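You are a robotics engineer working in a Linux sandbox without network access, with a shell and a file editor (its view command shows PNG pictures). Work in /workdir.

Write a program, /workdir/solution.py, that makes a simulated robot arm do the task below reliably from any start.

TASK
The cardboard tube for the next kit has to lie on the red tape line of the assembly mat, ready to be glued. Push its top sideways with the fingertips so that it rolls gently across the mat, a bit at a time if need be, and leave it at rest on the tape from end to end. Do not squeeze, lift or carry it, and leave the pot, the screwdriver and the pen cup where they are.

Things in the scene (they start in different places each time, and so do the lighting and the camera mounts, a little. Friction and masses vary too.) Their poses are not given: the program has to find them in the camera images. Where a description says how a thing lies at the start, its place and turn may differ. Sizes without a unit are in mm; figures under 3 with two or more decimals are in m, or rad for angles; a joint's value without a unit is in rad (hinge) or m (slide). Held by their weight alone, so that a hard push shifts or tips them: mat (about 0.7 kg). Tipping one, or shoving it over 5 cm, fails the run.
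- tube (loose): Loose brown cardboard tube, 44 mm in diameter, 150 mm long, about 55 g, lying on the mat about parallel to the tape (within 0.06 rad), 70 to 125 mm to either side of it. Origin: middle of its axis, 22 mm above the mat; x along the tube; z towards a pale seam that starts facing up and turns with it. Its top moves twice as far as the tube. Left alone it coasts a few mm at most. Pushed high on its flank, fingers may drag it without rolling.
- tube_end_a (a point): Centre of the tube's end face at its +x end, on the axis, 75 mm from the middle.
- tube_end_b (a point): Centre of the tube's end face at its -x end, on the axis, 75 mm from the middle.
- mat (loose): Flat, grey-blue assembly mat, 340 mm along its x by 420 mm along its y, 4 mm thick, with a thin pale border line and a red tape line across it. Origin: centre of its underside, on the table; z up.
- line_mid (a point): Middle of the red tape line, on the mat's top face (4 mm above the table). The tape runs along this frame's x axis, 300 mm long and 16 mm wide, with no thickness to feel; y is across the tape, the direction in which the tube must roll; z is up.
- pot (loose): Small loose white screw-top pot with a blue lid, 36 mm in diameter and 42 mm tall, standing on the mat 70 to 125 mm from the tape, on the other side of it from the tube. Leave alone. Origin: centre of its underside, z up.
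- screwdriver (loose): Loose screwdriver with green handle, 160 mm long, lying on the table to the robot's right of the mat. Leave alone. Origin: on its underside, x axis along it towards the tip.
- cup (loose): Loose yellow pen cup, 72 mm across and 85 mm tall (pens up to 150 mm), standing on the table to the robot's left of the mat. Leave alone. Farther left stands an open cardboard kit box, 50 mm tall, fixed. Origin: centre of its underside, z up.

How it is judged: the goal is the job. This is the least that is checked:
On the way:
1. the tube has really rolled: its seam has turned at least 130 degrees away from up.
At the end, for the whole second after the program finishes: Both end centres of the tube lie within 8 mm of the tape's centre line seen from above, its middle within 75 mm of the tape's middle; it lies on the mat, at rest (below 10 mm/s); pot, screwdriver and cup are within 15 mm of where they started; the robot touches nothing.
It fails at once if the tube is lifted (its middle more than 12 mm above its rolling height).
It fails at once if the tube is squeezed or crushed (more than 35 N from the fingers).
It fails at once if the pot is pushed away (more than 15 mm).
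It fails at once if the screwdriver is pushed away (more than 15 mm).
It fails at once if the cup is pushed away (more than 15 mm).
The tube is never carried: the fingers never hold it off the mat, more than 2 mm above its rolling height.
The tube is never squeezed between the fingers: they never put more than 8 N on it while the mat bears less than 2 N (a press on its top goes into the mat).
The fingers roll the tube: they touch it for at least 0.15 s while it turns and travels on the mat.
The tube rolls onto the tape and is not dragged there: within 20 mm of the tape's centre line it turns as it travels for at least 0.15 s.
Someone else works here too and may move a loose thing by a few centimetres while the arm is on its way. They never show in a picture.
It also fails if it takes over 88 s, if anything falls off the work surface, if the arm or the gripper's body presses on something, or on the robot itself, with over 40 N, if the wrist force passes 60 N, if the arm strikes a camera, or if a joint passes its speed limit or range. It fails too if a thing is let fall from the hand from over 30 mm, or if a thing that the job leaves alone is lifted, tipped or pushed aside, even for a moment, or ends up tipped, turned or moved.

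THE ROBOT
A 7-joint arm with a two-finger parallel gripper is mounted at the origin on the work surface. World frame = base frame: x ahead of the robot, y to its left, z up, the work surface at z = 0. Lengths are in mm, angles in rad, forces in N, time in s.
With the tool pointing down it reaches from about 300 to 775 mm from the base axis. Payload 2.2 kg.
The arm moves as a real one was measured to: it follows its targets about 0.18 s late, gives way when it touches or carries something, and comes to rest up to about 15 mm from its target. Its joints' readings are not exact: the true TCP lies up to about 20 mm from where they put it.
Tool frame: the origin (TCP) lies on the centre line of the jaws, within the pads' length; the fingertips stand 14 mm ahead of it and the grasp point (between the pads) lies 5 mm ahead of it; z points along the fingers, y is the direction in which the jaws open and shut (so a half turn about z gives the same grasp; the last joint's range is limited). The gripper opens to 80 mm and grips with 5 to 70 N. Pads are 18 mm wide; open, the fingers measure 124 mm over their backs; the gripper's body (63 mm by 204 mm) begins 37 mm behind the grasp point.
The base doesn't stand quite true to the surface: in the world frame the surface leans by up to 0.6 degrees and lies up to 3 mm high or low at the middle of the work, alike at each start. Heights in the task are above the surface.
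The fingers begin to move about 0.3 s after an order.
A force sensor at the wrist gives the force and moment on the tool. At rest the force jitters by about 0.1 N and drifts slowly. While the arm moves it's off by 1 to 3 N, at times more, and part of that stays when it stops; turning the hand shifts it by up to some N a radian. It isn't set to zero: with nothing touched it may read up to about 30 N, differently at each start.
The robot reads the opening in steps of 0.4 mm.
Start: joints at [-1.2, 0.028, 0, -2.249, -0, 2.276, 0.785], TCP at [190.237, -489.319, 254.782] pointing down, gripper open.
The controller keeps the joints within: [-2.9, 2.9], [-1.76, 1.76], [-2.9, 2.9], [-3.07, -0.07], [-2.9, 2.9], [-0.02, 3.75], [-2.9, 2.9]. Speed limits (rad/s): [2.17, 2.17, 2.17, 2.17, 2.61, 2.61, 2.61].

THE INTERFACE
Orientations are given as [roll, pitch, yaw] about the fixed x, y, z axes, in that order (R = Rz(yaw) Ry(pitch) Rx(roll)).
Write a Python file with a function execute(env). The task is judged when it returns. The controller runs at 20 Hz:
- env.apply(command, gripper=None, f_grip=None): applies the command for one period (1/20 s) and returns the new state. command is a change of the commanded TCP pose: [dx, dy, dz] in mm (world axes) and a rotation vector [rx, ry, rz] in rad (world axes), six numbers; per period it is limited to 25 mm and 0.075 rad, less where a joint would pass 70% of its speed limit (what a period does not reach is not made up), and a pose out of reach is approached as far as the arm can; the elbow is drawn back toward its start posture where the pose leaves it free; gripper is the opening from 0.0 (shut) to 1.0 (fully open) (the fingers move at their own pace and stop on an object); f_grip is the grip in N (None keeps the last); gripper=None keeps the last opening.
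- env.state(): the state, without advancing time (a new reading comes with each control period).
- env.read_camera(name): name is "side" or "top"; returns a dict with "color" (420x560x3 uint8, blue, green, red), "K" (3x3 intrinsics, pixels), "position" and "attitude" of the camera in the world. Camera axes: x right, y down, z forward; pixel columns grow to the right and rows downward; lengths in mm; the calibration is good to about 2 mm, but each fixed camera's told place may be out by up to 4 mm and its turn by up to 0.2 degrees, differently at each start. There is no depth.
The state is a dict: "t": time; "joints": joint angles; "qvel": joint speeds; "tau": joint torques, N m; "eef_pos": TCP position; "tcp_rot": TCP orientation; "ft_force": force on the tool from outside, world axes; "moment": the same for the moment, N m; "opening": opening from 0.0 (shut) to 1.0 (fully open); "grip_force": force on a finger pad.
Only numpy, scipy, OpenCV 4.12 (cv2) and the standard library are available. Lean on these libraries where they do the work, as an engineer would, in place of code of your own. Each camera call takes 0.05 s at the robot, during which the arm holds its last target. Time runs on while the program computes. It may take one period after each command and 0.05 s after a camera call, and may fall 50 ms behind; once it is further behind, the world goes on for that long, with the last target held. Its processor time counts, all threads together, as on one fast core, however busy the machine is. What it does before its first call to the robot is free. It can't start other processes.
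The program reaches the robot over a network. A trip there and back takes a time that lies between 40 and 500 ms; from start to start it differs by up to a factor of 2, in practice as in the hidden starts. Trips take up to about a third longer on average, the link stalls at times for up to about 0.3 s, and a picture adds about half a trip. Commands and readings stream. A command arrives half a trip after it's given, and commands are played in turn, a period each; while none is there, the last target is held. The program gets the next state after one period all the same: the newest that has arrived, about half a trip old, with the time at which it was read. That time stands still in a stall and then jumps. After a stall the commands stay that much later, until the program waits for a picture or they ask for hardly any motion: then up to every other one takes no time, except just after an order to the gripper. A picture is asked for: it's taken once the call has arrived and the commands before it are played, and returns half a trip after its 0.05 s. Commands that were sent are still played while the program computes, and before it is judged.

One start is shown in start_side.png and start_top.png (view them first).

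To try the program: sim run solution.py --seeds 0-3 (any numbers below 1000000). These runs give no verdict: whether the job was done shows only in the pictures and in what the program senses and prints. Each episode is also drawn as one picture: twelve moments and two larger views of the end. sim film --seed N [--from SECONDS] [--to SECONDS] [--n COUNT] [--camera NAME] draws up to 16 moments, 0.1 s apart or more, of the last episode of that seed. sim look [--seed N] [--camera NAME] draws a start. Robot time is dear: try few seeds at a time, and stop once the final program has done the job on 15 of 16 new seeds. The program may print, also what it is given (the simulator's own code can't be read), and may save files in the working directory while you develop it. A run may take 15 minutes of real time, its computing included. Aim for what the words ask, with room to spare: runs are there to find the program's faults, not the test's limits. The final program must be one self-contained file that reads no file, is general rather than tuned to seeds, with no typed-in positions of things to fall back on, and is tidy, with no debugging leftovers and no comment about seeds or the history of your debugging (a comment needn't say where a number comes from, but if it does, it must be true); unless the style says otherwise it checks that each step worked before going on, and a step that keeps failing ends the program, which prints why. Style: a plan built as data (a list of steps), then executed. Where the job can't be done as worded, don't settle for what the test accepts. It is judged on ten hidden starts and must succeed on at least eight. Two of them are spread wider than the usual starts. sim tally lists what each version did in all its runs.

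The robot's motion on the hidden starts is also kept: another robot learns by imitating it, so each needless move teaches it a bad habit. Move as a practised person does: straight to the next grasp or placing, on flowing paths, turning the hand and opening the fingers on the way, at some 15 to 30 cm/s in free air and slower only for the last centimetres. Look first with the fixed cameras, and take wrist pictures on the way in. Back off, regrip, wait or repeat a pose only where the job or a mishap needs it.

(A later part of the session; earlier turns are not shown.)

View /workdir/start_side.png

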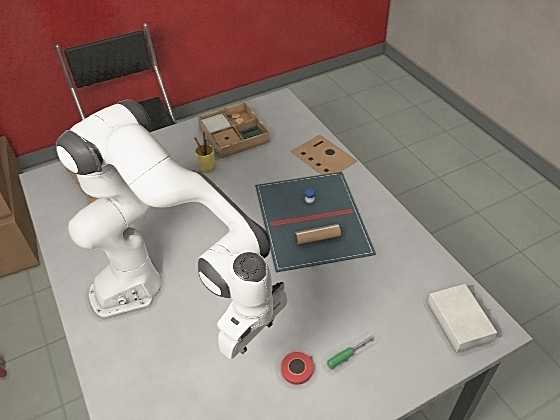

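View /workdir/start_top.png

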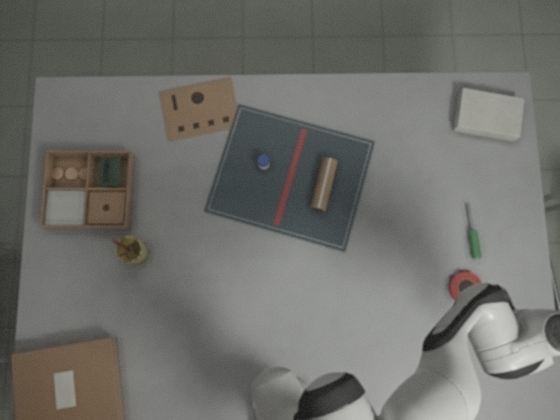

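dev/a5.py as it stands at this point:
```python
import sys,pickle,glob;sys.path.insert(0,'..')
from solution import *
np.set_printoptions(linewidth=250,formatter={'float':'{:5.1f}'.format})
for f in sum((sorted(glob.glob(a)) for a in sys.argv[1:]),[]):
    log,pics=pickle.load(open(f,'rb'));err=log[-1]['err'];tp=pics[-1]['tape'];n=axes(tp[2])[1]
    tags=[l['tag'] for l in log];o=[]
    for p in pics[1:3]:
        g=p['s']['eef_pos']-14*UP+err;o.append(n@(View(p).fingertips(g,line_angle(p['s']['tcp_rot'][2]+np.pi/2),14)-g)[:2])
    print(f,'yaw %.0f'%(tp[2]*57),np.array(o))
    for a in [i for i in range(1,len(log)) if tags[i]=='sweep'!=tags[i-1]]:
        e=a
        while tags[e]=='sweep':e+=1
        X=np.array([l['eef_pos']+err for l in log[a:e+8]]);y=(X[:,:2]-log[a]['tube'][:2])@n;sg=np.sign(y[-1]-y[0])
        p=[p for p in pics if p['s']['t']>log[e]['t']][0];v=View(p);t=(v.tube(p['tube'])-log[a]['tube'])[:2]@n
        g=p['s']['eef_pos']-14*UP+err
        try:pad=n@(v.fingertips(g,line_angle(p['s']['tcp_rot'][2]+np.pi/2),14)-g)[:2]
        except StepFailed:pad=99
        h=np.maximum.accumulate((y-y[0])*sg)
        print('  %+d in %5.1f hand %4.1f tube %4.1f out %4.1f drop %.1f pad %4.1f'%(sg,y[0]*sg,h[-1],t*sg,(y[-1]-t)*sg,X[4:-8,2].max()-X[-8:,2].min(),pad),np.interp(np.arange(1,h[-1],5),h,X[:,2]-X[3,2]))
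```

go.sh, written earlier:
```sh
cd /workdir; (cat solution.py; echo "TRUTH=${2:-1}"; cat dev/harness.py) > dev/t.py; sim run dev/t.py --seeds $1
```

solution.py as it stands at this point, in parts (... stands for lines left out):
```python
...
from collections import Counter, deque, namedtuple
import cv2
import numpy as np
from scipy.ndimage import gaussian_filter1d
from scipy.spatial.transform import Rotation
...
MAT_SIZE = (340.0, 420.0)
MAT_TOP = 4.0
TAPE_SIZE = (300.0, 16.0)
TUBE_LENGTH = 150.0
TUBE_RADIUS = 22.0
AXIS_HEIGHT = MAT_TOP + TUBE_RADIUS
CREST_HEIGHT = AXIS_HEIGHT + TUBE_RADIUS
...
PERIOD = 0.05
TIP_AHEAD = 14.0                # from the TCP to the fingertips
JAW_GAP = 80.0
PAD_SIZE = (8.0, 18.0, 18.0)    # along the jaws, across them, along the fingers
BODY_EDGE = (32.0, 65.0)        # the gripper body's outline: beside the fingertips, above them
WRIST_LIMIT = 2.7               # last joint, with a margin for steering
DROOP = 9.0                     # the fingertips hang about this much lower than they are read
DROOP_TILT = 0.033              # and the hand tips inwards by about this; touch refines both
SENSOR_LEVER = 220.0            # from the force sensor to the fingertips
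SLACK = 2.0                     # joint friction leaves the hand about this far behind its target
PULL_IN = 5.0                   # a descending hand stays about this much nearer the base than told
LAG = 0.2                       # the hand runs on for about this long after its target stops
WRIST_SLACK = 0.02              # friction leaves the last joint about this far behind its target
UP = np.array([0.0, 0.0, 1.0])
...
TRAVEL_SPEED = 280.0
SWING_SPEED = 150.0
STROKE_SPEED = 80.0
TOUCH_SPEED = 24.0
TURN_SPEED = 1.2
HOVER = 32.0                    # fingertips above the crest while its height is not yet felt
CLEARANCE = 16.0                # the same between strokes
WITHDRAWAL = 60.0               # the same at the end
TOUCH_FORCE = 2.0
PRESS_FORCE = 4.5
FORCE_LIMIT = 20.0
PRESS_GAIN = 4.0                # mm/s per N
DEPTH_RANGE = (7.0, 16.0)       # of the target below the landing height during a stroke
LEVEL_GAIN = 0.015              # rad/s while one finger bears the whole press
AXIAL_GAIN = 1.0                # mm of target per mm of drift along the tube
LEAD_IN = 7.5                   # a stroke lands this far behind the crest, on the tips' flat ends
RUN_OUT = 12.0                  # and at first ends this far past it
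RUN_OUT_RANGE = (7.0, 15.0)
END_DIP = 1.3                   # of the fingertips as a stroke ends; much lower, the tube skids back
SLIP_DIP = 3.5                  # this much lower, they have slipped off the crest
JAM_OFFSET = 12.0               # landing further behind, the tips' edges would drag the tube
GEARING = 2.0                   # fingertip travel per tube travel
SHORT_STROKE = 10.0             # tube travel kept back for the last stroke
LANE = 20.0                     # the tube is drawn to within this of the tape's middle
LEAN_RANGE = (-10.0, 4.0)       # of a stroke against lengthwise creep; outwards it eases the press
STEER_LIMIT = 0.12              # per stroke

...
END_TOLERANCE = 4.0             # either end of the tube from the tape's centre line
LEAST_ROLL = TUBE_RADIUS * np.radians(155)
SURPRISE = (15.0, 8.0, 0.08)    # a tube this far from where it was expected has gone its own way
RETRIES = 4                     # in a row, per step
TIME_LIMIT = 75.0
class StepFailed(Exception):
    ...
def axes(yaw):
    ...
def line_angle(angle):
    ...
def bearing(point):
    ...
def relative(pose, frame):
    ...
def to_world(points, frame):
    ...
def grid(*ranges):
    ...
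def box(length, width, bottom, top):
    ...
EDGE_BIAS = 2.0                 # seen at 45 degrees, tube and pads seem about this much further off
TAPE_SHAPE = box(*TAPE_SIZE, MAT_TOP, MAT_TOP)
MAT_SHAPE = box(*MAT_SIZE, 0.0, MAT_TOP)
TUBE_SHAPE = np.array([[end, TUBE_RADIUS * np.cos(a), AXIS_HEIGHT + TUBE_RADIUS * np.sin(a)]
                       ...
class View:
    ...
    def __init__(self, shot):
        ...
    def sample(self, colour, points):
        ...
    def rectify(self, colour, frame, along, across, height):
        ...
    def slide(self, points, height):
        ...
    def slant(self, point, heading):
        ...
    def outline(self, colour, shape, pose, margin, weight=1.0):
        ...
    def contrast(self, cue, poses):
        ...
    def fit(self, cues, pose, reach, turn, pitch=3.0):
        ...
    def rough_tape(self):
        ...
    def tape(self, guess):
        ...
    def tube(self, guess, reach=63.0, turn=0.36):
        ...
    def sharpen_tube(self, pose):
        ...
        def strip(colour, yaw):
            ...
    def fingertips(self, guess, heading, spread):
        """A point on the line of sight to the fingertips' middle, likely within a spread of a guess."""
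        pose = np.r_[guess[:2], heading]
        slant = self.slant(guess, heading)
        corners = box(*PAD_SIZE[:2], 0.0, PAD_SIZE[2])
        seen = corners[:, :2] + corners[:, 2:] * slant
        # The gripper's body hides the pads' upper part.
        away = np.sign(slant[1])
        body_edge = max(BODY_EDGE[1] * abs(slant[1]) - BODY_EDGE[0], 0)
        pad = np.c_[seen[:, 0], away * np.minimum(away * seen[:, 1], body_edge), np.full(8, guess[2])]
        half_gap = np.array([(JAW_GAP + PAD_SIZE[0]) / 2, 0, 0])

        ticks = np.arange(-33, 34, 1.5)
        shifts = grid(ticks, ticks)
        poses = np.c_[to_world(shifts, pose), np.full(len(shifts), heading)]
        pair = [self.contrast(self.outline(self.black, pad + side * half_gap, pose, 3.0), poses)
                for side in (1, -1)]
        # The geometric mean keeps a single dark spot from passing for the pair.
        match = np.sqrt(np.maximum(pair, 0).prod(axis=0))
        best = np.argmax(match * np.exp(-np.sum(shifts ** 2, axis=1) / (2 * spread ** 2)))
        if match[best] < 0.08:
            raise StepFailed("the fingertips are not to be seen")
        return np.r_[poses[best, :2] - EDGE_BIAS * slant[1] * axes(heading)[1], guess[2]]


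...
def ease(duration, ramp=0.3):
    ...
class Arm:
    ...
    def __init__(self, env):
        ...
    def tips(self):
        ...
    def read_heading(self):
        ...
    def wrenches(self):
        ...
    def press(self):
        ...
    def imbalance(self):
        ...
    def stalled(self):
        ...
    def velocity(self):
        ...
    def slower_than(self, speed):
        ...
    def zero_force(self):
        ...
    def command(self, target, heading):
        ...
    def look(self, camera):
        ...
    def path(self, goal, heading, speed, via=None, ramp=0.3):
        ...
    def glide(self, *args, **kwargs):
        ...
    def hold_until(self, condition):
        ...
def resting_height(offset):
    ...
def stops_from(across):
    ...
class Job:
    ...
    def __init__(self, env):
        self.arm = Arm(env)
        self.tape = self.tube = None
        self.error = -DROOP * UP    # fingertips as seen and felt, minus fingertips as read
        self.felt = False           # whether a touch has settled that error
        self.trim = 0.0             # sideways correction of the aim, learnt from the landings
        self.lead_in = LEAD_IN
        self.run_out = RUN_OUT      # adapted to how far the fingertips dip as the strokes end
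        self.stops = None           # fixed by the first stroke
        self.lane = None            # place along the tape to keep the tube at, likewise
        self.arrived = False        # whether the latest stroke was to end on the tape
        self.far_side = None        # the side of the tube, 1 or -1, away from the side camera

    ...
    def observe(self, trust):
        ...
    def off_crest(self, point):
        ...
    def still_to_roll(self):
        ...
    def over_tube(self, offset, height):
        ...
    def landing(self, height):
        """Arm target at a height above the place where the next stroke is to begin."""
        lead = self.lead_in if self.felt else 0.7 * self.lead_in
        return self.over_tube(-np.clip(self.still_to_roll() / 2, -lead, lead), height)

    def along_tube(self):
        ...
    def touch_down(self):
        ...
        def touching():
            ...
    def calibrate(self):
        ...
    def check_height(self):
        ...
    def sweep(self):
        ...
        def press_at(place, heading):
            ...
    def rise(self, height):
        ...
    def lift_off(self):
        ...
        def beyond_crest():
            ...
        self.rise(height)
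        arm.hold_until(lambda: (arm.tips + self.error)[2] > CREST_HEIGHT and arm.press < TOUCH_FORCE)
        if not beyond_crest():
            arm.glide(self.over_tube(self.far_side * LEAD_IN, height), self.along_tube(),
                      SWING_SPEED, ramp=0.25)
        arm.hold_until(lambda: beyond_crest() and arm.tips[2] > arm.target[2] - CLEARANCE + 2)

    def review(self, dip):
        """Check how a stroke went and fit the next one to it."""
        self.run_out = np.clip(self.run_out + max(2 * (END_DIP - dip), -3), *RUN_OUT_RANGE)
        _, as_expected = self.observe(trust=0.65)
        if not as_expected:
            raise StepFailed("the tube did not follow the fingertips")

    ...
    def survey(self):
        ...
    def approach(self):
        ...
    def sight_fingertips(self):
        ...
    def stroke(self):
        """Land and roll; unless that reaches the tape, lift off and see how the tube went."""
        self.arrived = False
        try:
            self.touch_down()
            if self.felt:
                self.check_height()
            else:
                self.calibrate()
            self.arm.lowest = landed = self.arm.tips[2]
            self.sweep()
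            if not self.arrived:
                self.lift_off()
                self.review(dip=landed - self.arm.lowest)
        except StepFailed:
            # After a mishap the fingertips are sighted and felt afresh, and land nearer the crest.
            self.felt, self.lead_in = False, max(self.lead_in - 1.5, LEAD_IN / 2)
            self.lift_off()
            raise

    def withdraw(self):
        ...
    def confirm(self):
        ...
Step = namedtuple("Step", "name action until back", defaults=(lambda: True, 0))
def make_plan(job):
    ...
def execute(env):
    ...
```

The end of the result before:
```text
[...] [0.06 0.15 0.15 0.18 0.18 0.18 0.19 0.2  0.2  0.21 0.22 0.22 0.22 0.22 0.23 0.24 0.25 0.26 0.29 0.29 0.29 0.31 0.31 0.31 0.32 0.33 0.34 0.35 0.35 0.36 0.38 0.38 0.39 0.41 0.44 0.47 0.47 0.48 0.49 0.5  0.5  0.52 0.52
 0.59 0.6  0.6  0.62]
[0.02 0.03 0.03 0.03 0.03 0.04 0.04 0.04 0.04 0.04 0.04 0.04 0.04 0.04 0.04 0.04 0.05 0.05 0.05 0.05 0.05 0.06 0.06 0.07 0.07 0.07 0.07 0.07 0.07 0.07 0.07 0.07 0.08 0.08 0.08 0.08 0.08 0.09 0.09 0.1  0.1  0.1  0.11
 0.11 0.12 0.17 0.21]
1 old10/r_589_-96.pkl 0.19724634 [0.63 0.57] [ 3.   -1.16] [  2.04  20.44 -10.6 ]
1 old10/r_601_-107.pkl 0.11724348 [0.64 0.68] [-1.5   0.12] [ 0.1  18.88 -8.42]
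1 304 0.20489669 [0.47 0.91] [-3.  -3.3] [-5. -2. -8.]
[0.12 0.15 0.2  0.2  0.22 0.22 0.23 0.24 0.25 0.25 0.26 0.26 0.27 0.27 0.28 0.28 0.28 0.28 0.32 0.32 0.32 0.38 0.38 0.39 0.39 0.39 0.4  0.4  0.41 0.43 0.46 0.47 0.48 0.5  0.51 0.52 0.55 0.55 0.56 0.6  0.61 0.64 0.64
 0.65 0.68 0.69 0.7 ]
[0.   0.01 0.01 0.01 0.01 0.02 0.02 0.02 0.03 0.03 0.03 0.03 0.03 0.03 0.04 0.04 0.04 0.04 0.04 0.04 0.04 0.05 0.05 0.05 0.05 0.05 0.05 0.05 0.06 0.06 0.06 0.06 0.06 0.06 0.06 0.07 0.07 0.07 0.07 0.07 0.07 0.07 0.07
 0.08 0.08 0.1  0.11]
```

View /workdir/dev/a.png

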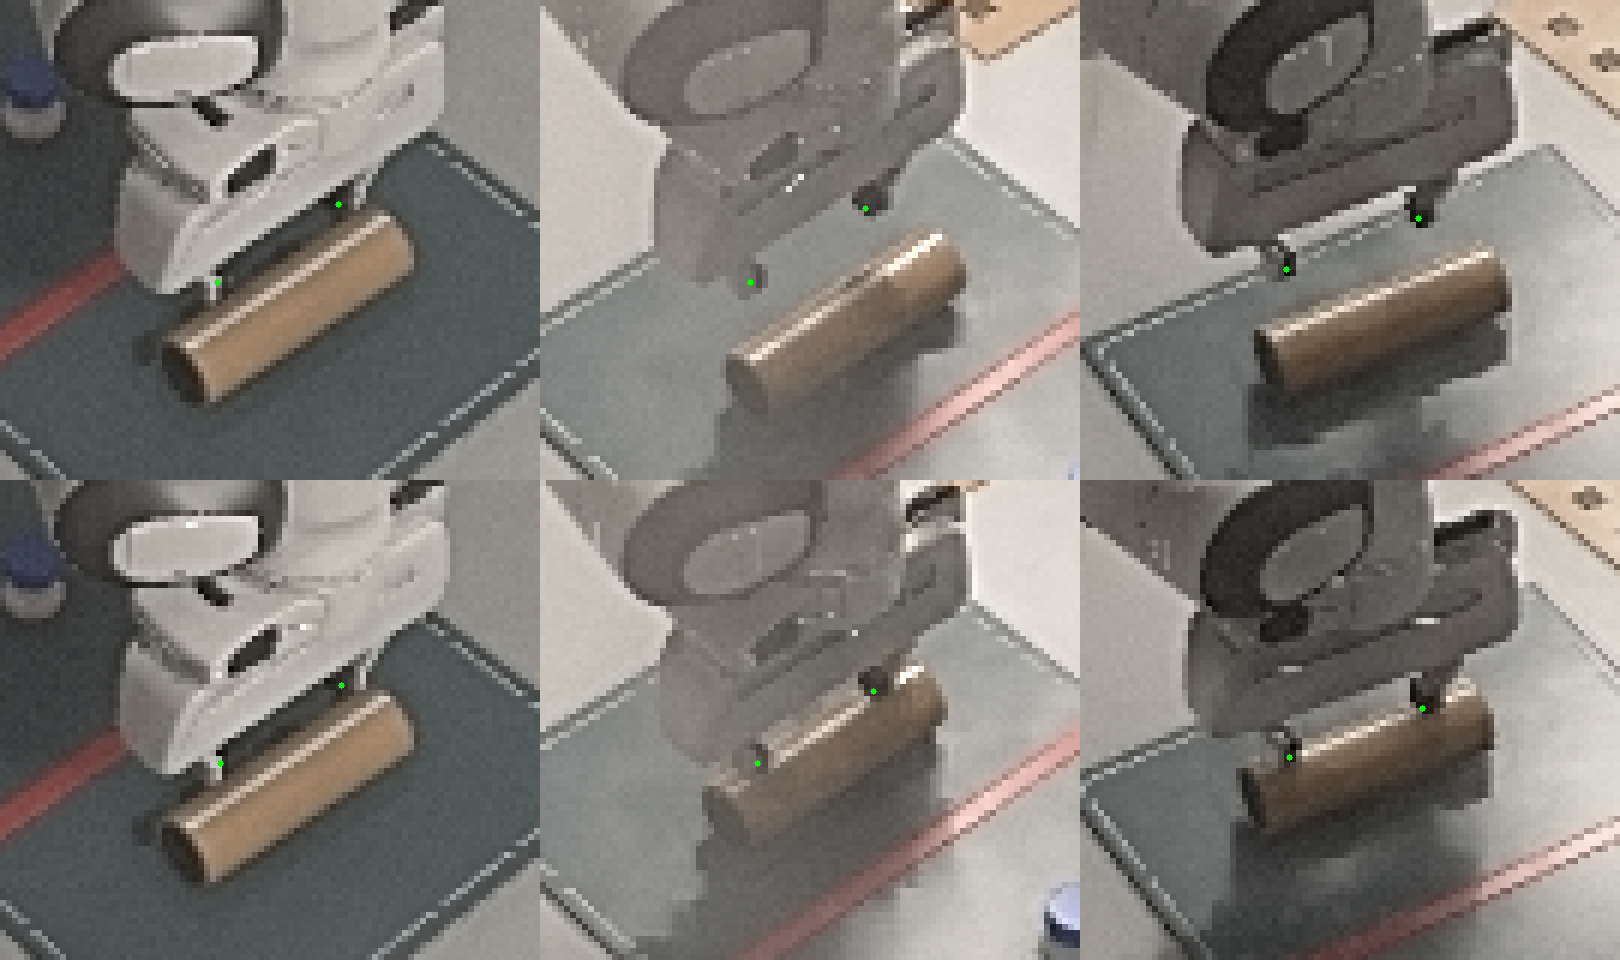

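```bash
cd /workdir; python3 - <<'E'
s=open('solution.py').read()
def R(x,y):
    global s
    assert s.count(x)==1,x
    s=s.replace(x,y)
R("if match[best] < 0.08:","if match[best] < 0.04:")
R('''        _, as_expected = self.observe(trust=0.65)
        if not as_expected:
            raise StepFailed("the tube did not follow the fingertips")
''','''        way_left = abs(self.still_to_roll())
        _, as_expected = self.observe(trust=0.65)
        if not as_expected:
            raise StepFailed("the tube did not follow the fingertips")
        # Fingertips that land too far back drive the tube further than half their own travel.
        overrun = way_left - abs(self.still_to_roll())
        self.land_nearer(max(overrun - 2, 0))
''')
R('''    def review(self, dip):''','''    def land_nearer(self, amount):
        self.lead_in = max(self.lead_in - amount, LEAD_IN / 2)

    def review(self, dip):''')
R("            self.felt, self.lead_in = False, max(self.lead_in - 1.5, LEAD_IN / 2)\n","            self.felt = False\n            self.land_nearer(1.5)\n")
R("        self.lead_in = LEAD_IN\n","        self.lead_in = LEAD_IN      # shortened when a stroke overruns or fails\n")
R("# a stroke lands this far behind the crest, on the tips' flat ends","# a stroke lands up to this far behind the crest, on the flat tips")
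open('solution.py','w').write(s)
E
awk 'length>104' solution.py; python3 -m pyflakes solution.py 2>&1 | head
bash dev/go.sh 304-304 | grep -v -E 'drawn|printed'
(cat solution.py; cat <<'E'
_sf=Job.sight_fingertips;_n=[0]
def sf(j):
    _sf(j);_n[0]+=1
    if _n[0]==1: j.tube=j.tube+np.r_[45*np.sign(j.still_to_roll())*axes(j.tube[2])[1],0]
Job.sight_fingertips=sf
TRUTH=1
E
cat dev/harness.py) > dev/miss.py; sim run dev/miss.py --seeds 301-301 | grep -v -E 'drawn|printed'
```

```text
seed 304: ran (26.96 s, 0.86 s of it while the program computed)
  peaks (forces smoothed over 0.04 s; joint_speed as a share of its limit): {'wrist_N': 11.11, 'joint_speed': 0.39}
      6.4 land off -1.0 dz 0.0 err [-8.4 -7.5 -6.7] lvl 1.9 tube [-13.3 110.3  -3.4]
      9.6 land off 8.0 dz 0.0 err [-8.4 -7.5 -6.7] lvl 2.2 tube [ -9.1 100.    0.6]
      12.8 land off 6.6 dz -0.2 err [-8.4 -7.5 -6.5] lvl 2.0 tube [-5.  81.1  0.3]
      15.9 land off 9.0 dz -0.4 err [-8.4 -7.5 -6.1] lvl 1.8 tube [-2.9 57.6  0.7]
    Trying 'roll the tube onto the tape' again: the tube did not follow the fingertips.
      21.1 land off -1.9 dz 0.0 err [-7.7 -3.1 -8.1] lvl 1.8 tube [-6.8  0.7  0.7]
    The tube lies on the tape, its ends within 1.0 mm of the centre line.
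    end 22.8 side [-2.  -0.4 -0.6] tape [560.8 -26.4   4.5] q7 2.26
    TOP TRUTH [-3.8 -1.7 -1. ] end err 2.7
    log 560_-26
1 run
seed 301: ran (32.05 s, 0.86 s of it while the program computed)
  peaks (forces smoothed over 0.04 s; joint_speed as a share of its limit): {'wrist_N': 10.1, 'joint_speed': 0.28}
    Trying 'roll the tube onto the tape' again: the fingertips did not meet the tube.
      11.6 land off -2.7 dz 0.0 err [-9.1  8.1 -9.5] lvl 1.9 tube [ -18.6 -101.6   -3.5]
      14.1 land off -3.2 dz -0.0 err [-9.1  8.1 -9.5] lvl 2.3 tube [-15.3 -88.6  -0.4]
      16.9 land off -5.2 dz -0.2 err [-9.1  8.1 -9.3] lvl 1.9 tube [-12.8 -73.3  -0.1]
      19.7 land off -6.2 dz -0.2 err [-9.1  8.1 -9.1] lvl 1.9 tube [-11.1 -55.5   0.1]
      22.8 land off -6.4 dz -0.3 err [-9.1  8.1 -8.8] lvl 1.9 tube [-11.7 -36.4   0.1]
      25.6 land off -6.3 dz -0.3 err [-9.1  8.1 -8.5] lvl 1.9 tube [-12.9 -17.1   0.2]
    The tube lies on the tape, its ends within 2.5 mm of the centre line.
    end 28.1 side [-11.6  -1.9   0.6] tape [581.3  19.9  15.2] q7 2.15
    TOP TRUTH [-16.6  -1.    0.5] end err 1.4
    log 581_19
1 run
```

```bash
cd /workdir; (cd dev; python3 a5.py 'r_560_-26.pkl'); sim film --seed 304 --from 15.4 --to 18.4 --n 12 --camera side
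```

```text
r_560_-26.pkl yaw 5 [  1.1  -1.8]
  -1 in  -3.7 hand 19.1 tube  9.9 out  5.5 drop 0.1 pad  1.3 [  0.0  -0.0  -0.1  -0.1]
  -1 in -12.5 hand 43.5 tube 17.3 out 13.7 drop 0.1 pad -0.2 [  0.0   0.1   0.3   0.5   0.6   0.6   0.6   0.6   0.6]
  -1 in -11.2 hand 42.3 tube 24.4 out  6.7 drop 0.1 pad -0.1 [  0.0   0.3   0.7   1.1   1.2   1.3   1.3   1.3   1.2]
  -1 in -13.3 hand 46.2 tube 56.7 out -23.8 drop 7.5 pad -0.1 [ -0.1  -0.1  -0.1  -0.1  -0.2  -0.3  -0.9  -2.5  -4.6  -7.4]
  -1 in   1.9 hand  1.7 tube  1.1 out  2.5 drop 0.1 pad -3.1 [ -0.1]
picture: /workdir/pics/part_0_304.png
```

View /workdir/pics/part_0_304.png

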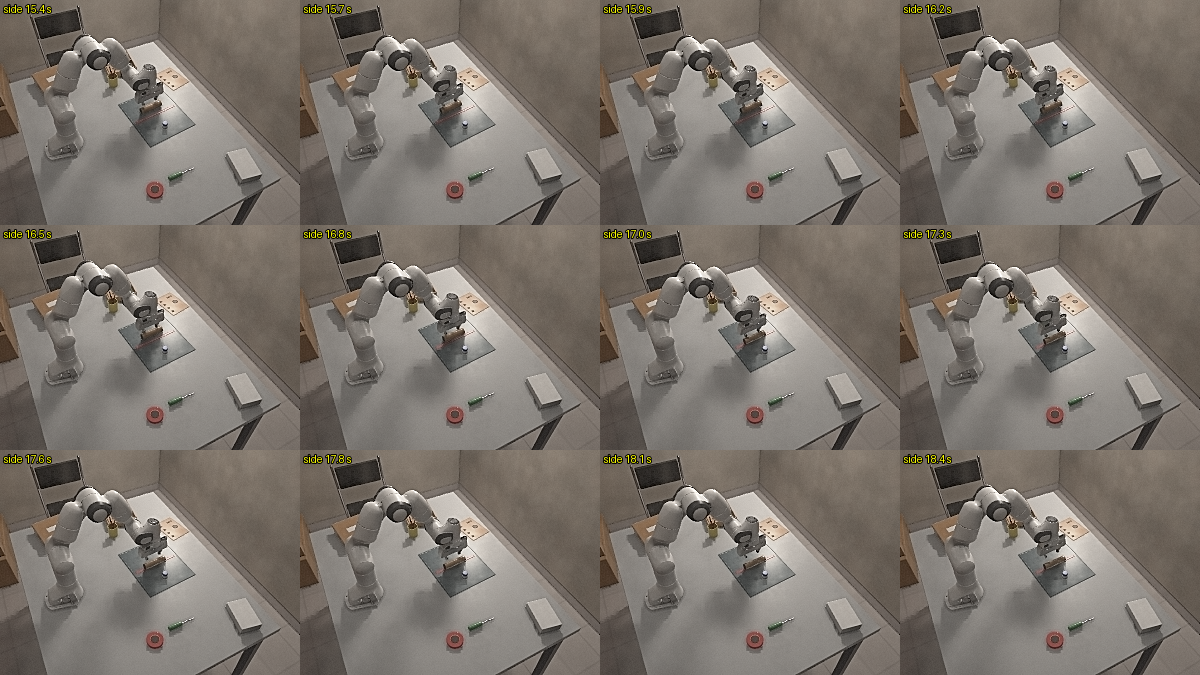

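```bash
cd /workdir; python3 - <<'E'
s=open('solution.py').read()
def R(x,y):
    global s
    assert s.count(x)==1,x
    s=s.replace(x,y)
R("LEAD_IN = 7.5 ","LEAD_IN = 5.0 ")
R("JAM_OFFSET = 12.0               # landing further behind, the tips' edges would drag the tube","JAM_OFFSET = 10.5               # landing further behind, the tips' edges may drag the tube")
R('''        lead = self.lead_in if self.felt else 0.7 * self.lead_in
        return self.over_tube(-np.clip(self.still_to_roll() / 2, -lead, lead), height)''','''        return self.over_tube(-np.clip(self.still_to_roll() / 2, -self.lead_in, self.lead_in), height)''')
open('solution.py','w').write(s)
E
awk 'length>104' solution.py; mkdir -p dev/old12; mv dev/r_*.pkl dev/old12/
for s in 304 215; do bash dev/go.sh $s-$s | grep -v -E 'drawn|printed'; done; cd dev;  python3 a5.py 'r_*.pkl'
```

```text
seed 304: ran (30.88 s, 0.72 s of it while the program computed)
  peaks (forces smoothed over 0.04 s; joint_speed as a share of its limit): {'wrist_N': 11.3, 'joint_speed': 0.39}
      6.4 land off -1.3 dz 0.0 err [-6.9 -7.5 -6.6] lvl 1.9 tube [-13.  110.3  -3.3]
      9.8 land off 5.5 dz 0.1 err [-6.9 -7.5 -6.7] lvl 2.3 tube [ -8.7 101.    0.4]
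      12.9 land off 3.9 dz 0.2 err [-6.9 -7.5 -6.9] lvl 2.1 tube [-4.7 83.3  0.3]
      16.0 land off 5.8 dz 0.2 err [-6.9 -7.5 -7.1] lvl 2.4 tube [-1.1 62.9  0.3]
      19.1 land off 3.3 dz 0.2 err [-6.9 -7.5 -7.3] lvl 1.9 tube [-2.2 42.8  0.5]
      22.1 land off 4.3 dz 0.2 err [-6.9 -7.5 -7.6] lvl 2.3 tube [-0.6 24.1 -0.2]
      25.3 land off 4.3 dz 0.1 err [-6.9 -7.5 -7.7] lvl 1.9 tube [ 0.5 10.3 -0.7]
    The tube lies on the tape, its ends within 3.8 mm of the centre line.
    end 27.2 side [ 2.4  2.  -1.8] tape [560.8 -26.4   4.4] q7 2.23
    TOP TRUTH [ 2.5  1.8 -2.2] end err 4.0
    log 560_-26
1 run
seed 215: ran (24.25 s, 0.61 s of it while the program computed)
  peaks (forces smoothed over 0.04 s; joint_speed as a share of its limit): {'wrist_N': 6.17, 'joint_speed': 0.29}
      5.5 land off 5.8 dz 0.0 err [-3.1 19.2 -8.5] lvl 1.9 tube [ 3.9 75.3  0.8]
      8.5 land off 5.2 dz 0.3 err [-3.1 19.2 -8.8] lvl 2.0 tube [ 4.1 58.   0.4]
      11.6 land off 3.4 dz 0.3 err [-3.1 19.2 -9.2] lvl 2.0 tube [ 4.4 38.9 -0.3]
      15.1 land off 1.8 dz 0.3 err [-3.1 19.2 -9.5] lvl 2.2 tube [ 2.5 22.2  0.6]
      17.9 land off 4.7 dz 0.2 err [-3.1 19.2 -9.7] lvl 2.0 tube [ 4.9 13.8  0.6]
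    The tube lies on the tape, its ends within 2.2 mm of the centre line.
    end 20.6 side [ 4.8 -0.6 -1.6] tape [ 601.  -107.8   12.4] q7 1.92
    TOP TRUTH [ 0.6 -3.7 -1.7] end err 5.3
    log 601_-107
1 run
r_560_-26.pkl yaw 4 [ -4.9  -4.7]
  -1 in   1.0 hand 18.1 tube  8.6 out 10.5 drop 0.0 pad  5.8 [  0.0  -0.0  -0.0   0.0]
  -1 in  -5.6 hand 38.8 tube 16.5 out 16.7 drop 0.2 pad  2.8 [  0.0   0.1   0.2   0.3   0.4   0.4   0.3   0.3]
  -1 in  -4.1 hand 36.7 tube 21.1 out 11.4 drop 0.0 pad  2.9 [  0.0   0.2   0.2   0.3   0.3   0.3   0.3   0.4]
  -1 in  -5.7 hand 40.3 tube 19.6 out 15.0 drop 0.2 pad  4.4 [ -0.0   0.1   0.2   0.3   0.4   0.4   0.3   0.3]
  -1 in  -3.3 hand 35.8 tube 18.9 out 13.6 drop 0.2 pad  4.4 [  0.0   0.2   0.2   0.2   0.1   0.1   0.3]
  -1 in  -4.2 hand 27.1 tube 13.9 out  8.9 drop -0.0 pad -0.1 [ -0.0   0.0   0.1   0.2   0.2   0.2]
  -1 in  -4.3 hand 19.5 tube  7.8 out  7.3 drop 0.0 pad -0.1 [  0.0   0.0   0.2   0.3]
r_601_-107.pkl yaw 12 [  0.1   0.1]
  -1 in  -5.8 hand 32.7 tube 17.0 out  9.9 drop 0.2 pad  1.7 [  0.0   0.1   0.2   0.2   0.2   0.4   0.1]
  -1 in  -5.1 hand 37.6 tube 19.0 out 13.5 drop 1.1 pad  0.2 [  0.0   0.1   0.2   0.2   0.3   0.2  -0.1  -0.7]
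  -1 in  -3.3 hand 32.8 tube 15.7 out 13.8 drop 1.2 pad  0.3 [  0.0   0.1   0.1   0.1   0.1  -0.2  -0.8]
  -1 in  -1.8 hand 20.9 tube  6.5 out 12.5 drop 0.1 pad  0.3 [ -0.0   0.0   0.0   0.1]
  -1 in  -4.7 hand 29.3 tube 14.4 out 10.2 drop 0.3 pad -1.3 [  0.0   0.1   0.1   0.2   0.2   0.2]
```

```bash
cd /workdir; md5sum solution.py; mv dev/r_*.pkl dev/old12/; bash dev/go.sh 400-407 > dev/v400.txt; grep -v -E 'drawn|land off|printed' dev/v400.txt; cd dev;  python3 a5.py 'r_*.pkl' | cut -c1-66
```

```text
022383b4e7ed7151c0e1b7047d45e80d  solution.py
seed 400: ran (25.27 s, 0.66 s of it while the program computed)
  peaks (forces smoothed over 0.04 s; joint_speed as a share of its limit): {'wrist_N': 10.77, 'joint_speed': 0.37}
    The tube lies on the tape, its ends within 2.8 mm of the centre line.
    end 21.3 side [ 5.   2.  -0.8] tape [592.7  48.   -3.9] q7 2.48
    TOP TRUTH [ 2.8  2.6 -1.7] end err 4.4
    log 592_48
seed 401: ran (33.12 s, 0.87 s of it while the program computed)
  peaks (forces smoothed over 0.04 s; joint_speed as a share of its limit): {'wrist_N': 5.13, 'joint_speed': 0.37}
    Trying 'check that the tube lies on the tape' again: an end of the tube lies 4.8 mm off the centre line.
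    The tube lies on the tape, its ends within 1.2 mm of the centre line.
    end 29.3 side [19.3  0.1 -1.1] tape [645.8 -93.4  12.5] q7 1.98
    TOP TRUTH [14.7  0.6 -0.8] end err 1.4
    log 645_-93
seed 402: ran (24.71 s, 0.62 s of it while the program computed)
  peaks (forces smoothed over 0.04 s; joint_speed as a share of its limit): {'wrist_N': 6.27, 'joint_speed': 0.37}
    The tube lies on the tape, its ends within 1.2 mm of the centre line.
    end 20.6 side [2.7 0.5 0.7] tape [543.   11.9  -6.2] q7 2.51
    TOP TRUTH [1.7 0.7 0.6] end err 1.3
    log 543_11
seed 403: ran (26.36 s, 0.62 s of it while the program computed)
  peaks (forces smoothed over 0.04 s; joint_speed as a share of its limit): {'wrist_N': 8.84, 'joint_speed': 0.35}
    The tube lies on the tape, its ends within 1.0 mm of the centre line.
    end 22.0 side [15.8  0.6 -0.3] tape [592.1 106.7  13.9] q7 2.26
    TOP TRUTH [11.9  1.  -0.7] end err 1.6
    log 592_106
seed 404: ran (28.41 s, 0.78 s of it while the program computed)
  peaks (forces smoothed over 0.04 s; joint_speed as a share of its limit): {'wrist_N': 12.5, 'joint_speed': 0.29}
    The tube lies on the tape, its ends within 3.5 mm of the centre line.
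    end 24.3 side [13.1  2.  -1.5] tape [509.1 100.3   2.1] q7 -0.62
    TOP TRUTH [12.6  3.7 -2.6] end err 6.3
    log 509_100
seed 405: ran (27.64 s, 0.66 s of it while the program computed)
  peaks (forces smoothed over 0.04 s; joint_speed as a share of its limit): {'wrist_N': 7.58, 'joint_speed': 0.37}
    The tube lies on the tape, its ends within 1.6 mm of the centre line.
    end 23.5 side [4.2 1.3 0.2] tape [545.  -23.2  13.1] q7 2.06
    TOP TRUTH [ 2.5  1.9 -0.3] end err 2.2
    log 545_-23
seed 406: ran (27.67 s, 0.71 s of it while the program computed)
  peaks (forces smoothed over 0.04 s; joint_speed as a share of its limit): {'wrist_N': 10.48, 'joint_speed': 0.33}
    The tube lies on the tape, its ends within 1.5 mm of the centre line.
    end 23.8 side [33.9 -0.4 -1.1] tape [595.7 -47.2  -0.3] q7 2.24
    TOP TRUTH [30.8 -0.7 -1.8] end err 2.4
    log 595_-47
seed 407: ran (24.29 s, 0.68 s of it while the program computed)
  peaks (forces smoothed over 0.04 s; joint_speed as a share of its limit): {'wrist_N': 6.39, 'joint_speed': 0.32}
    The tube lies on the tape, its ends within 2.3 mm of the centre line.
    end 20.6 side [-21.6   1.3  -1. ] tape [ 613.2 -113.7    0. ] q7 2.15
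    TOP TRUTH [-25.2   2.   -2.1] end err 4.1
    log 613_-113
8 run
r_509_100.pkl yaw 2 [ -0.5   1.0]
  -1 in  -1.6 hand 21.9 tube 11.0 out  9.3 drop 0.1 pad -0.4 [ -0.
  -1 in  -5.4 hand 36.0 tube 17.1 out 13.5 drop 0.3 pad  1.1 [ -0.
  -1 in  -4.3 hand 34.1 tube 18.3 out 11.5 drop 0.4 pad  2.6 [ -0.
  -1 in  -3.3 hand 33.3 tube 14.3 out 15.7 drop 1.0 pad  1.2 [  0.
  -1 in  -4.3 hand 24.8 tube 10.9 out  9.6 drop 0.2 pad  1.2 [ -0.
  -1 in  -5.1 hand 21.6 tube  9.7 out  6.7 drop 0.1 pad -1.9 [ -0.
r_543_11.pkl yaw -6 [ -0.1  -0.1]
  +1 in  -7.0 hand 40.1 tube 18.8 out 13.6 drop 1.1 pad -1.6 [  0.
  +1 in  -2.2 hand 32.1 tube 14.6 out 14.5 drop 1.1 pad -1.7 [  0.
  +1 in  -4.1 hand 36.4 tube 18.1 out 13.9 drop 1.1 pad -1.7 [ -0.
  +1 in  -5.0 hand 38.3 tube 18.5 out 14.8 drop 1.1 pad -3.2 [  0.
  +1 in  -5.7 hand 40.3 tube 19.5 out 15.1 drop 1.1 pad -3.3 [  0.
  +1 in  -5.6 hand 24.3 tube 13.0 out  5.7 drop 0.1 pad -6.3 [  0.
r_545_-23.pkl yaw 13 [  3.0   1.5]
  -1 in  -1.7 hand 24.9 tube 12.9 out 10.2 drop -0.0 pad -0.0 [ -0
  -1 in  -5.2 hand 37.8 tube 17.3 out 15.3 drop 1.0 pad  0.0 [  0.
  -1 in  -4.3 hand 35.8 tube 18.0 out 13.5 drop 0.7 pad  0.1 [  0.
  -1 in  -4.9 hand 37.1 tube 16.6 out 15.6 drop 0.8 pad  1.6 [  0.
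  -1 in  -2.5 hand 31.1 tube 16.1 out 12.5 drop 0.4 pad  1.6 [  0.
  -1 in  -3.9 hand 18.8 tube  9.2 out  5.7 drop 0.1 pad -1.5 [  0.
r_592_106.pkl yaw 14 [ -3.1   1.4]
  -1 in  -8.4 hand 40.4 tube 20.2 out 11.7 drop 0.6 pad -1.6 [ -0.
  -1 in  -4.9 hand 37.1 tube 18.3 out 13.9 drop 1.6 pad -0.1 [  0.
  -1 in  -4.5 hand 35.9 tube 16.9 out 14.5 drop 1.9 pad -1.5 [  0.
  -1 in  -3.8 hand 32.1 tube 15.5 out 12.8 drop 1.6 pad -3.0 [  0.
  -1 in  -4.1 hand 28.5 tube 12.9 out 11.5 drop 0.9 pad -3.1 [  0.
r_592_48.pkl yaw -4 [ -0.5  -0.4]
  -1 in  -4.2 hand 29.0 tube 14.8 out 10.0 drop 0.4 pad -0.4 [  0.
  -1 in  -5.1 hand 36.3 tube 14.6 out 16.7 drop 1.7 pad -1.8 [ -0.
  -1 in  -3.9 hand 31.8 tube 14.8 out 13.1 drop 1.4 pad -1.8 [ -0.
  -1 in  -3.6 hand 30.5 tube 12.6 out 14.3 drop 1.4 pad -0.3 [  0.
  -1 in  -4.6 hand 30.8 tube 14.2 out 11.9 drop 1.0 pad -6.4 [  0.
r_595_-47.pkl yaw -0 [  2.7   1.3]
  -1 in  -4.1 hand 30.5 tube 13.8 out 12.5 drop 0.0 pad -1.8 [ -0.
  -1 in  -5.3 hand 39.4 tube 19.8 out 14.3 drop 0.7 pad -0.2 [ -0.
  -1 in  -4.9 hand 39.7 tube 18.5 out 16.3 drop 1.1 pad  1.3 [ -0.
  -1 in  -3.9 hand 37.8 tube 17.9 out 16.1 drop 1.0 pad -0.1 [  0.
  -1 in  -3.9 hand 37.4 tube 18.9 out 14.5 drop 0.5 pad  1.4 [ -0.
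  -1 in  -4.8 hand 34.2 tube 17.8 out 11.5 drop 0.3 pad -4.7 [  0.
r_613_-113.pkl yaw 0 [ -0.1  -0.1]
  -1 in  -6.9 hand 36.0 tube 19.2 out  9.8 drop 0.1 pad -1.6 [ -0.
  -1 in  -5.8 hand 39.3 tube 19.7 out 13.8 drop 1.6 pad -1.6 [  0.
  -1 in  -5.0 hand 36.7 tube 16.5 out 15.2 drop 1.5 pad -1.5 [ -0.
  -1 in  -3.5 hand 32.4 tube 14.8 out 14.0 drop 1.0 pad -0.0 [  0.
  -1 in  -3.7 hand 23.4 tube 10.6 out  9.0 drop 0.4 pad -1.5 [  0.
r_645_-93.pkl yaw 12 [ -1.3   0.2]
  -1 in  -7.8 hand 37.7 tube 21.2 out  8.8 drop 0.6 pad -2.9 [ -0.
  -1 in  -5.7 hand 37.7 tube 17.8 out 14.3 drop 2.3 pad -1.3 [  0.
  -1 in  -4.8 hand 31.5 tube 14.8 out 11.9 drop 1.6 pad -1.3 [ -0.
  -1 in  -3.2 hand 27.5 tube 12.0 out 12.3 drop 1.4 pad -1.2 [  0.
  -1 in  -1.7 hand 24.4 tube 11.9 out 10.9 drop 1.3 pad  0.3 [ -0.
  -1 in  -4.5 hand 15.8 tube  7.9 out  3.4 drop 0.0 pad -1.3 [ -0.
  -1 in  -5.1 hand 19.9 tube  6.5 out  8.3 drop 0.4 pad -7.3 [  0.
  -1 in   1.2 hand  7.0 tube  3.2 out  5.0 drop -0.0 pad -5.8 [ -0
```

```bash
cd /workdir; mkdir -p dev/old13; mv dev/r_*.pkl dev/old13/; bash dev/go.sh 408-415 > dev/v408.txt; grep -v -E 'drawn|land off|printed' dev/v408.txt; cd dev;  python3 a5.py 'r_*.pkl' | cut -c1-56
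```

```text
seed 408: ran (25.99 s, 0.81 s of it while the program computed)
  peaks (forces smoothed over 0.04 s; joint_speed as a share of its limit): {'wrist_N': 9.95, 'joint_speed': 0.39}
    The tube lies on the tape, its ends within 2.2 mm of the centre line.
    end 22.4 side [27.2 -0.4  1.8] tape [527.8 -75.8 -16.2] q7 2.49
    TOP TRUTH [27.9 -1.5  1.6] end err 3.1
    log 527_-75
seed 409: ran (26.22 s, 0.62 s of it while the program computed)
  peaks (forces smoothed over 0.04 s; joint_speed as a share of its limit): {'wrist_N': 11.66, 'joint_speed': 0.29}
    The tube lies on the tape, its ends within 2.5 mm of the centre line.
    end 21.9 side [16.7 -2.1  0.5] tape [542.7  19.2  12.9] q7 2.20
    TOP TRUTH [15.1 -1.2  0.1] end err 1.3
    log 542_19
seed 410: ran (30.92 s, 0.77 s of it while the program computed)
  peaks (forces smoothed over 0.04 s; joint_speed as a share of its limit): {'wrist_N': 10.56, 'joint_speed': 0.37}
    The tube lies on the tape, its ends within 2.4 mm of the centre line.
    end 27.1 side [14.1 -0.2 -2.3] tape [589.7 -35.1  -1.5] q7 2.31
    TOP TRUTH [11.8  0.2 -2.7] end err 2.9
    log 589_-35
seed 411: ran (27.46 s, 0.73 s of it while the program computed)
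  peaks (forces smoothed over 0.04 s; joint_speed as a share of its limit): {'wrist_N': 9.97, 'joint_speed': 0.36}
    The tube lies on the tape, its ends within 1.4 mm of the centre line.
    end 23.3 side [24.4 -0.5  0.9] tape [483.3 116.7   8.8] q7 2.46
    TOP TRUTH [22.2 -0.8  1. ] end err 1.8
    log 483_116
seed 412: ran (27.97 s, 0.78 s of it while the program computed)
  peaks (forces smoothed over 0.04 s; joint_speed as a share of its limit): {'wrist_N': 7.25, 'joint_speed': 0.39}
    The tube lies on the tape, its ends within 2.4 mm of the centre line.
    end 24.1 side [ 9.5 -1.9  0.5] tape [547.7 -17.3 -13.2] q7 2.59
    TOP TRUTH [11.5 -0.8  0. ] end err 0.8
    log 547_-17
seed 413: ran (27.15 s, 0.82 s of it while the program computed)
  peaks (forces smoothed over 0.04 s; joint_speed as a share of its limit): {'wrist_N': 7.08, 'joint_speed': 0.39}
    The tube lies on the tape, its ends within 1.9 mm of the centre line.
    end 23.3 side [-9.1 -0.6  1.4] tape [567.5  15.4 -14.3] q7 2.67
    TOP TRUTH [-9.2  0.3  1.1] end err 1.3
    log 567_15
seed 414: ran (31.97 s, 0.74 s of it while the program computed)
  peaks (forces smoothed over 0.04 s; joint_speed as a share of its limit): {'wrist_N': 11.63, 'joint_speed': 0.42}
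    The tube lies on the tape, its ends within 2.8 mm of the centre line.
    end 27.9 side [18.1  0.6 -2.1] tape [512.6  19.9   0.7] q7 2.35
    TOP TRUTH [16.6  2.3 -2.4] end err 4.7
    log 512_19
seed 415: ran (25.91 s, 0.62 s of it while the program computed)
  peaks (forces smoothed over 0.04 s; joint_speed as a share of its limit): {'wrist_N': 9.47, 'joint_speed': 0.38}
    The tube lies on the tape, its ends within 0.9 mm of the centre line.
    end 21.5 side [17.8 -0.5  0.4] tape [488.4 122.8   2.1] q7 2.59
    TOP TRUTH [13.5 -0.4 -0.4] end err 0.8
    log 488_122
8 run
r_483_116.pkl yaw 9 [  0.1  -0.0]
  +1 in  -6.7 hand 38.2 tube 20.0 out 11.3 drop 0.6 pad 
  +1 in  -3.7 hand 36.8 tube 15.8 out 16.3 drop 1.5 pad 
  +1 in  -3.3 hand 34.9 tube 15.7 out 15.2 drop 1.1 pad 
  +1 in  -4.6 hand 37.7 tube 18.2 out 14.8 drop 1.1 pad 
  +1 in  -5.5 hand 40.5 tube 18.2 out 16.8 drop 1.1 pad 
  +1 in  -5.8 hand 23.0 tube 11.6 out  5.6 drop 0.0 pad 
  +1 in  -4.2 hand 19.3 tube  9.6 out  5.5 drop 0.0 pad 
r_488_122.pkl yaw 2 [  1.3  -0.2]
  +1 in  -7.8 hand 40.8 tube 20.1 out 12.3 drop 0.7 pad 
  +1 in  -3.0 hand 34.9 tube 16.0 out 15.5 drop 1.2 pad 
  +1 in  -4.1 hand 37.6 tube 18.4 out 14.7 drop 1.1 pad 
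  +1 in  -4.9 hand 38.3 tube 17.8 out 15.6 drop 1.0 pad 
  +1 in  -5.6 hand 37.2 tube 17.0 out 14.7 drop 0.5 pad 
  +1 in  -5.1 hand 21.0 tube 11.2 out  4.7 drop 0.1 pad 
r_512_19.pkl yaw 1 [  1.1  -0.4]
  -1 in   0.7 hand 19.2 tube  9.5 out 10.4 drop 0.1 pad 
  -1 in  -5.4 hand 36.9 tube 18.8 out 12.7 drop 0.5 pad 
  -1 in  -4.4 hand 36.6 tube 16.8 out 15.4 drop 1.2 pad 
  -1 in  -3.0 hand 33.5 tube 14.4 out 16.1 drop 1.2 pad 
  -1 in  -3.6 hand 35.4 tube 17.9 out 13.9 drop 1.0 pad 
  -1 in  -4.8 hand 37.9 tube 15.8 out 17.4 drop 1.1 pad 
  -1 in  -5.2 hand 40.7 tube 20.1 out 15.3 drop 0.8 pad 
r_527_-75.pkl yaw -16 [ -0.1  -0.1]
  +1 in  -5.2 hand 37.4 tube 18.1 out 12.8 drop 1.3 pad 
  +1 in  -2.1 hand 31.0 tube 13.4 out 14.4 drop 1.1 pad 
  +1 in  -3.9 hand 35.6 tube 16.8 out 14.7 drop 1.1 pad 
  +1 in  -5.0 hand 36.3 tube 20.0 out 11.3 drop 0.8 pad 
  +1 in  -5.5 hand 39.8 tube 16.6 out 17.7 drop 1.7 pad 
  +1 in  -5.9 hand 32.6 tube 17.1 out  9.6 drop 0.4 pad 
  +1 in  -4.8 hand 19.1 tube  8.7 out  5.6 drop 0.1 pad 
r_542_19.pkl yaw 13 [  0.2   0.3]
  +1 in  -5.3 hand 33.6 tube 15.7 out 12.3 drop 0.6 pad 
  +1 in  -2.9 hand 33.3 tube 14.3 out 15.7 drop 1.2 pad 
  +1 in  -3.3 hand 33.5 tube 15.7 out 14.4 drop 1.1 pad 
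  +1 in  -4.9 hand 35.0 tube 15.2 out 14.9 drop 0.9 pad 
  +1 in  -5.8 hand 20.1 tube  8.4 out  5.9 drop 0.2 pad 
  +1 in  -4.3 hand 21.4 tube  9.4 out  7.6 drop 0.0 pad 
r_547_-17.pkl yaw -13 [ -0.2  -0.1]
  +1 in  -5.1 hand 36.8 tube 18.3 out 13.2 drop 0.8 pad 
  +1 in  -2.4 hand 33.9 tube 16.9 out 14.6 drop 1.1 pad 
  +1 in  -4.1 hand 37.4 tube 16.8 out 16.6 drop 0.9 pad 
  +1 in  -5.3 hand 40.8 tube 20.9 out 14.6 drop 1.1 pad 
  +1 in  -5.4 hand 39.8 tube 18.0 out 16.4 drop 1.0 pad 
  +1 in  -5.5 hand 25.1 tube 14.5 out  5.1 drop 0.0 pad 
  +1 in  -3.4 hand 17.3 tube  7.2 out  6.6 drop 0.1 pad 
r_567_15.pkl yaw -14 [ -0.3  -0.2]
  +1 in  -5.2 hand 36.1 tube 18.3 out 12.3 drop 0.5 pad 
  +1 in  -3.0 hand 34.9 tube 16.5 out 15.4 drop 0.9 pad 
  +1 in  -4.2 hand 38.8 tube 19.6 out 14.9 drop 0.8 pad 
  +1 in  -4.9 hand 39.0 tube 19.9 out 14.2 drop 0.8 pad 
  +1 in  -4.7 hand 38.2 tube 17.6 out 15.9 drop 0.7 pad 
  +1 in  -4.4 hand 34.6 tube 17.2 out 13.0 drop 0.3 pad 
  +1 in  -4.2 hand 18.9 tube  9.7 out  5.0 drop 0.0 pad 
r_589_-35.pkl yaw -1 [  4.2  -1.8]
  -1 in  -0.4 hand 21.4 tube 10.0 out 11.0 drop 0.0 pad 
  -1 in  -5.4 hand 38.0 tube 17.9 out 14.7 drop 0.1 pad 
  -1 in  -4.1 hand 36.6 tube 20.0 out 12.5 drop 0.1 pad 
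  -1 in  -5.1 hand 39.1 tube 18.0 out 16.0 drop 0.4 pad 
  -1 in  -2.8 hand 34.5 tube 16.6 out 15.1 drop 0.2 pad 
  -1 in  -4.4 hand 22.2 tube 11.1 out  6.7 drop -0.1 pad
  -1 in  -5.2 hand 20.1 tube 10.5 out  4.5 drop 0.0 pad
```

```bash
cd /workdir; md5sum solution.py; sim run solution.py --seeds 416-416; sim tally | tail -40; grep -n -i -E 'seed|debug|open\(|pickle|self\.m\b' solution.py; awk 'length>104' solution.py
```

```text
022383b4e7ed7151c0e1b7047d45e80d  solution.py
seed 416: ran (29.87 s, 0.57 s of it while the program computed)
  peaks (forces smoothed over 0.04 s; joint_speed as a share of its limit): {'wrist_N': 9.55, 'joint_speed': 0.4}
  printed:
    Trying 'check that the tube lies on the tape' again: an end of the tube lies 4.6 mm off the centre line.
    The tube lies on the tape, its ends within 1.6 mm of the centre line.
seed 416 drawn, picture: /workdir/pics/film_105_416.png
1 run
versions 1-11: 44 runs
version 12, dev/t.py: 1 runs, on seeds 22; peak wrist force 9 N, highest fall 0 mm, largest shift of a thing to be left alone 0 mm
version 13, dev/t.py: 8 runs, on seeds 100-107; peak wrist force 12 N, highest fall 0 mm, largest shift of a thing to be left alone 0 mm
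version 14, dev/t.py: 2 runs, on seeds 100,104; peak wrist force 11 N, highest fall 0 mm, largest shift of a thing to be left alone 0 mm
version 15, dev/t.py: 16 runs, on seeds 200-215; peak wrist force 12 N, highest fall 0 mm, largest shift of a thing to be left alone 0 mm
version 16, solution.py: 1 runs, on seeds 216; peak wrist force 10 N, highest fall 0 mm, largest shift of a thing to be left alone 0 mm
version 17, dev/t.py: 2 runs, on seeds 214-215; peak wrist force 10 N, highest fall 0 mm, largest shift of a thing to be left alone 0 mm
version 18, dev/t.py: 8 runs, on seeds 300-307; peak wrist force 11 N, highest fall 0 mm, largest shift of a thing to be left alone 0 mm
version 19, dev/t.py: 2 runs, on seeds 214,304; peak wrist force 12 N, highest fall 0 mm, largest shift of a thing to be left alone 0 mm
version 20, dev/t.py: 1 runs, on seeds 304; peak wrist force 11 N, highest fall 0 mm, largest shift of a thing to be left alone 0 mm
version 21, dev/miss.py: 1 runs, on seeds 301; peak wrist force 10 N, highest fall 0 mm, largest shift of a thing to be left alone 0 mm
version 22, dev/t.py: 18 runs, on seeds 215,304,400-415; peak wrist force 12 N, highest fall 0 mm, largest shift of a thing to be left alone 0 mm
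version 23, solution.py as it stands: 1 runs, on seeds 416; peak wrist force 10 N, highest fall 0 mm, largest shift of a thing to be left alone 0 mm
```

View /workdir/pics/film_105_416.png

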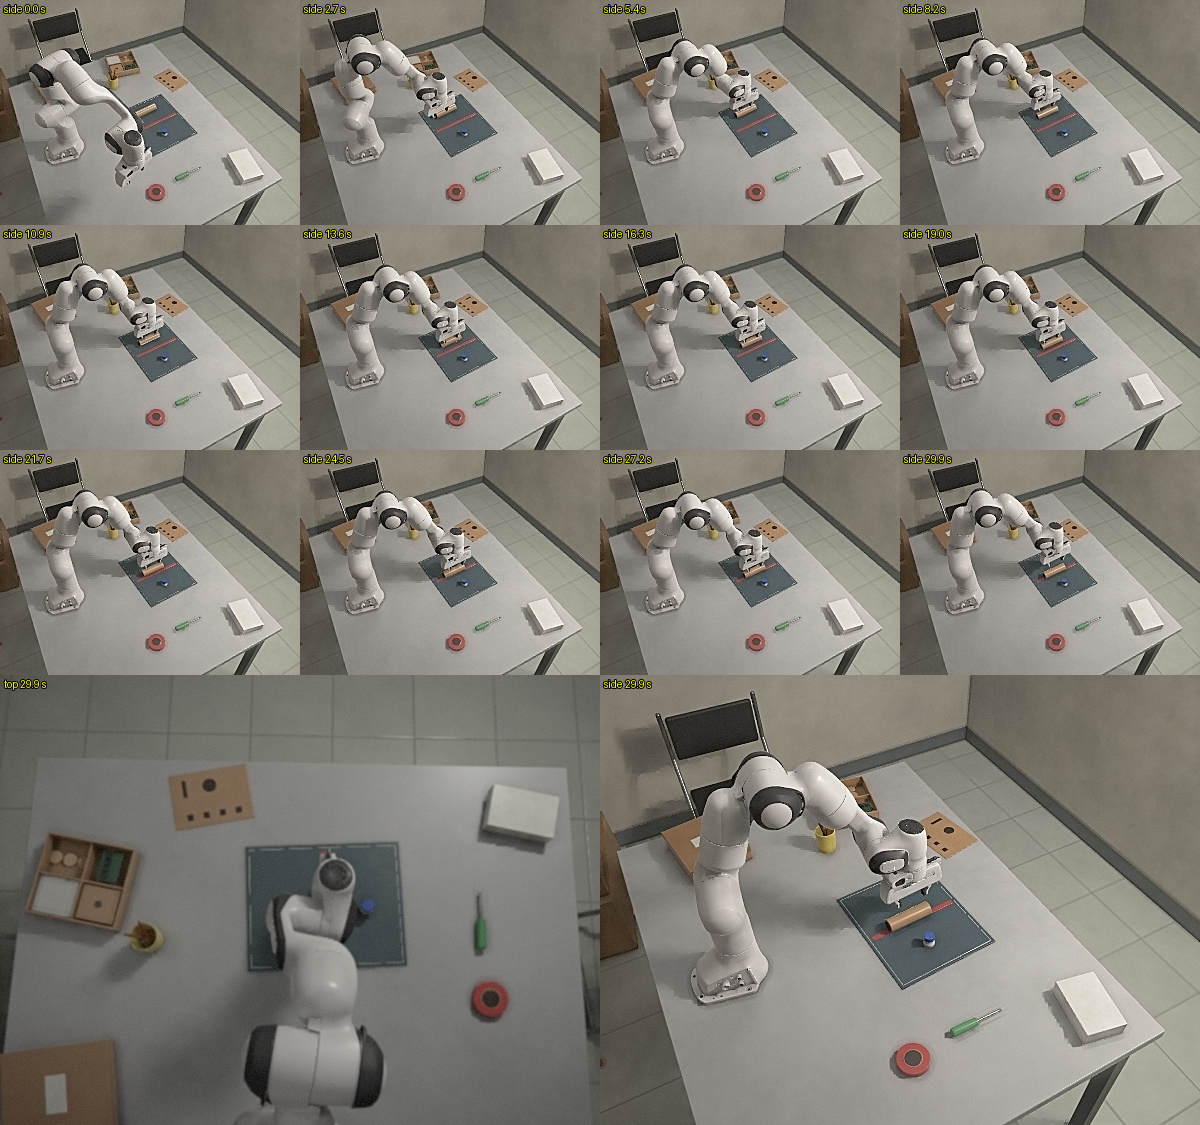

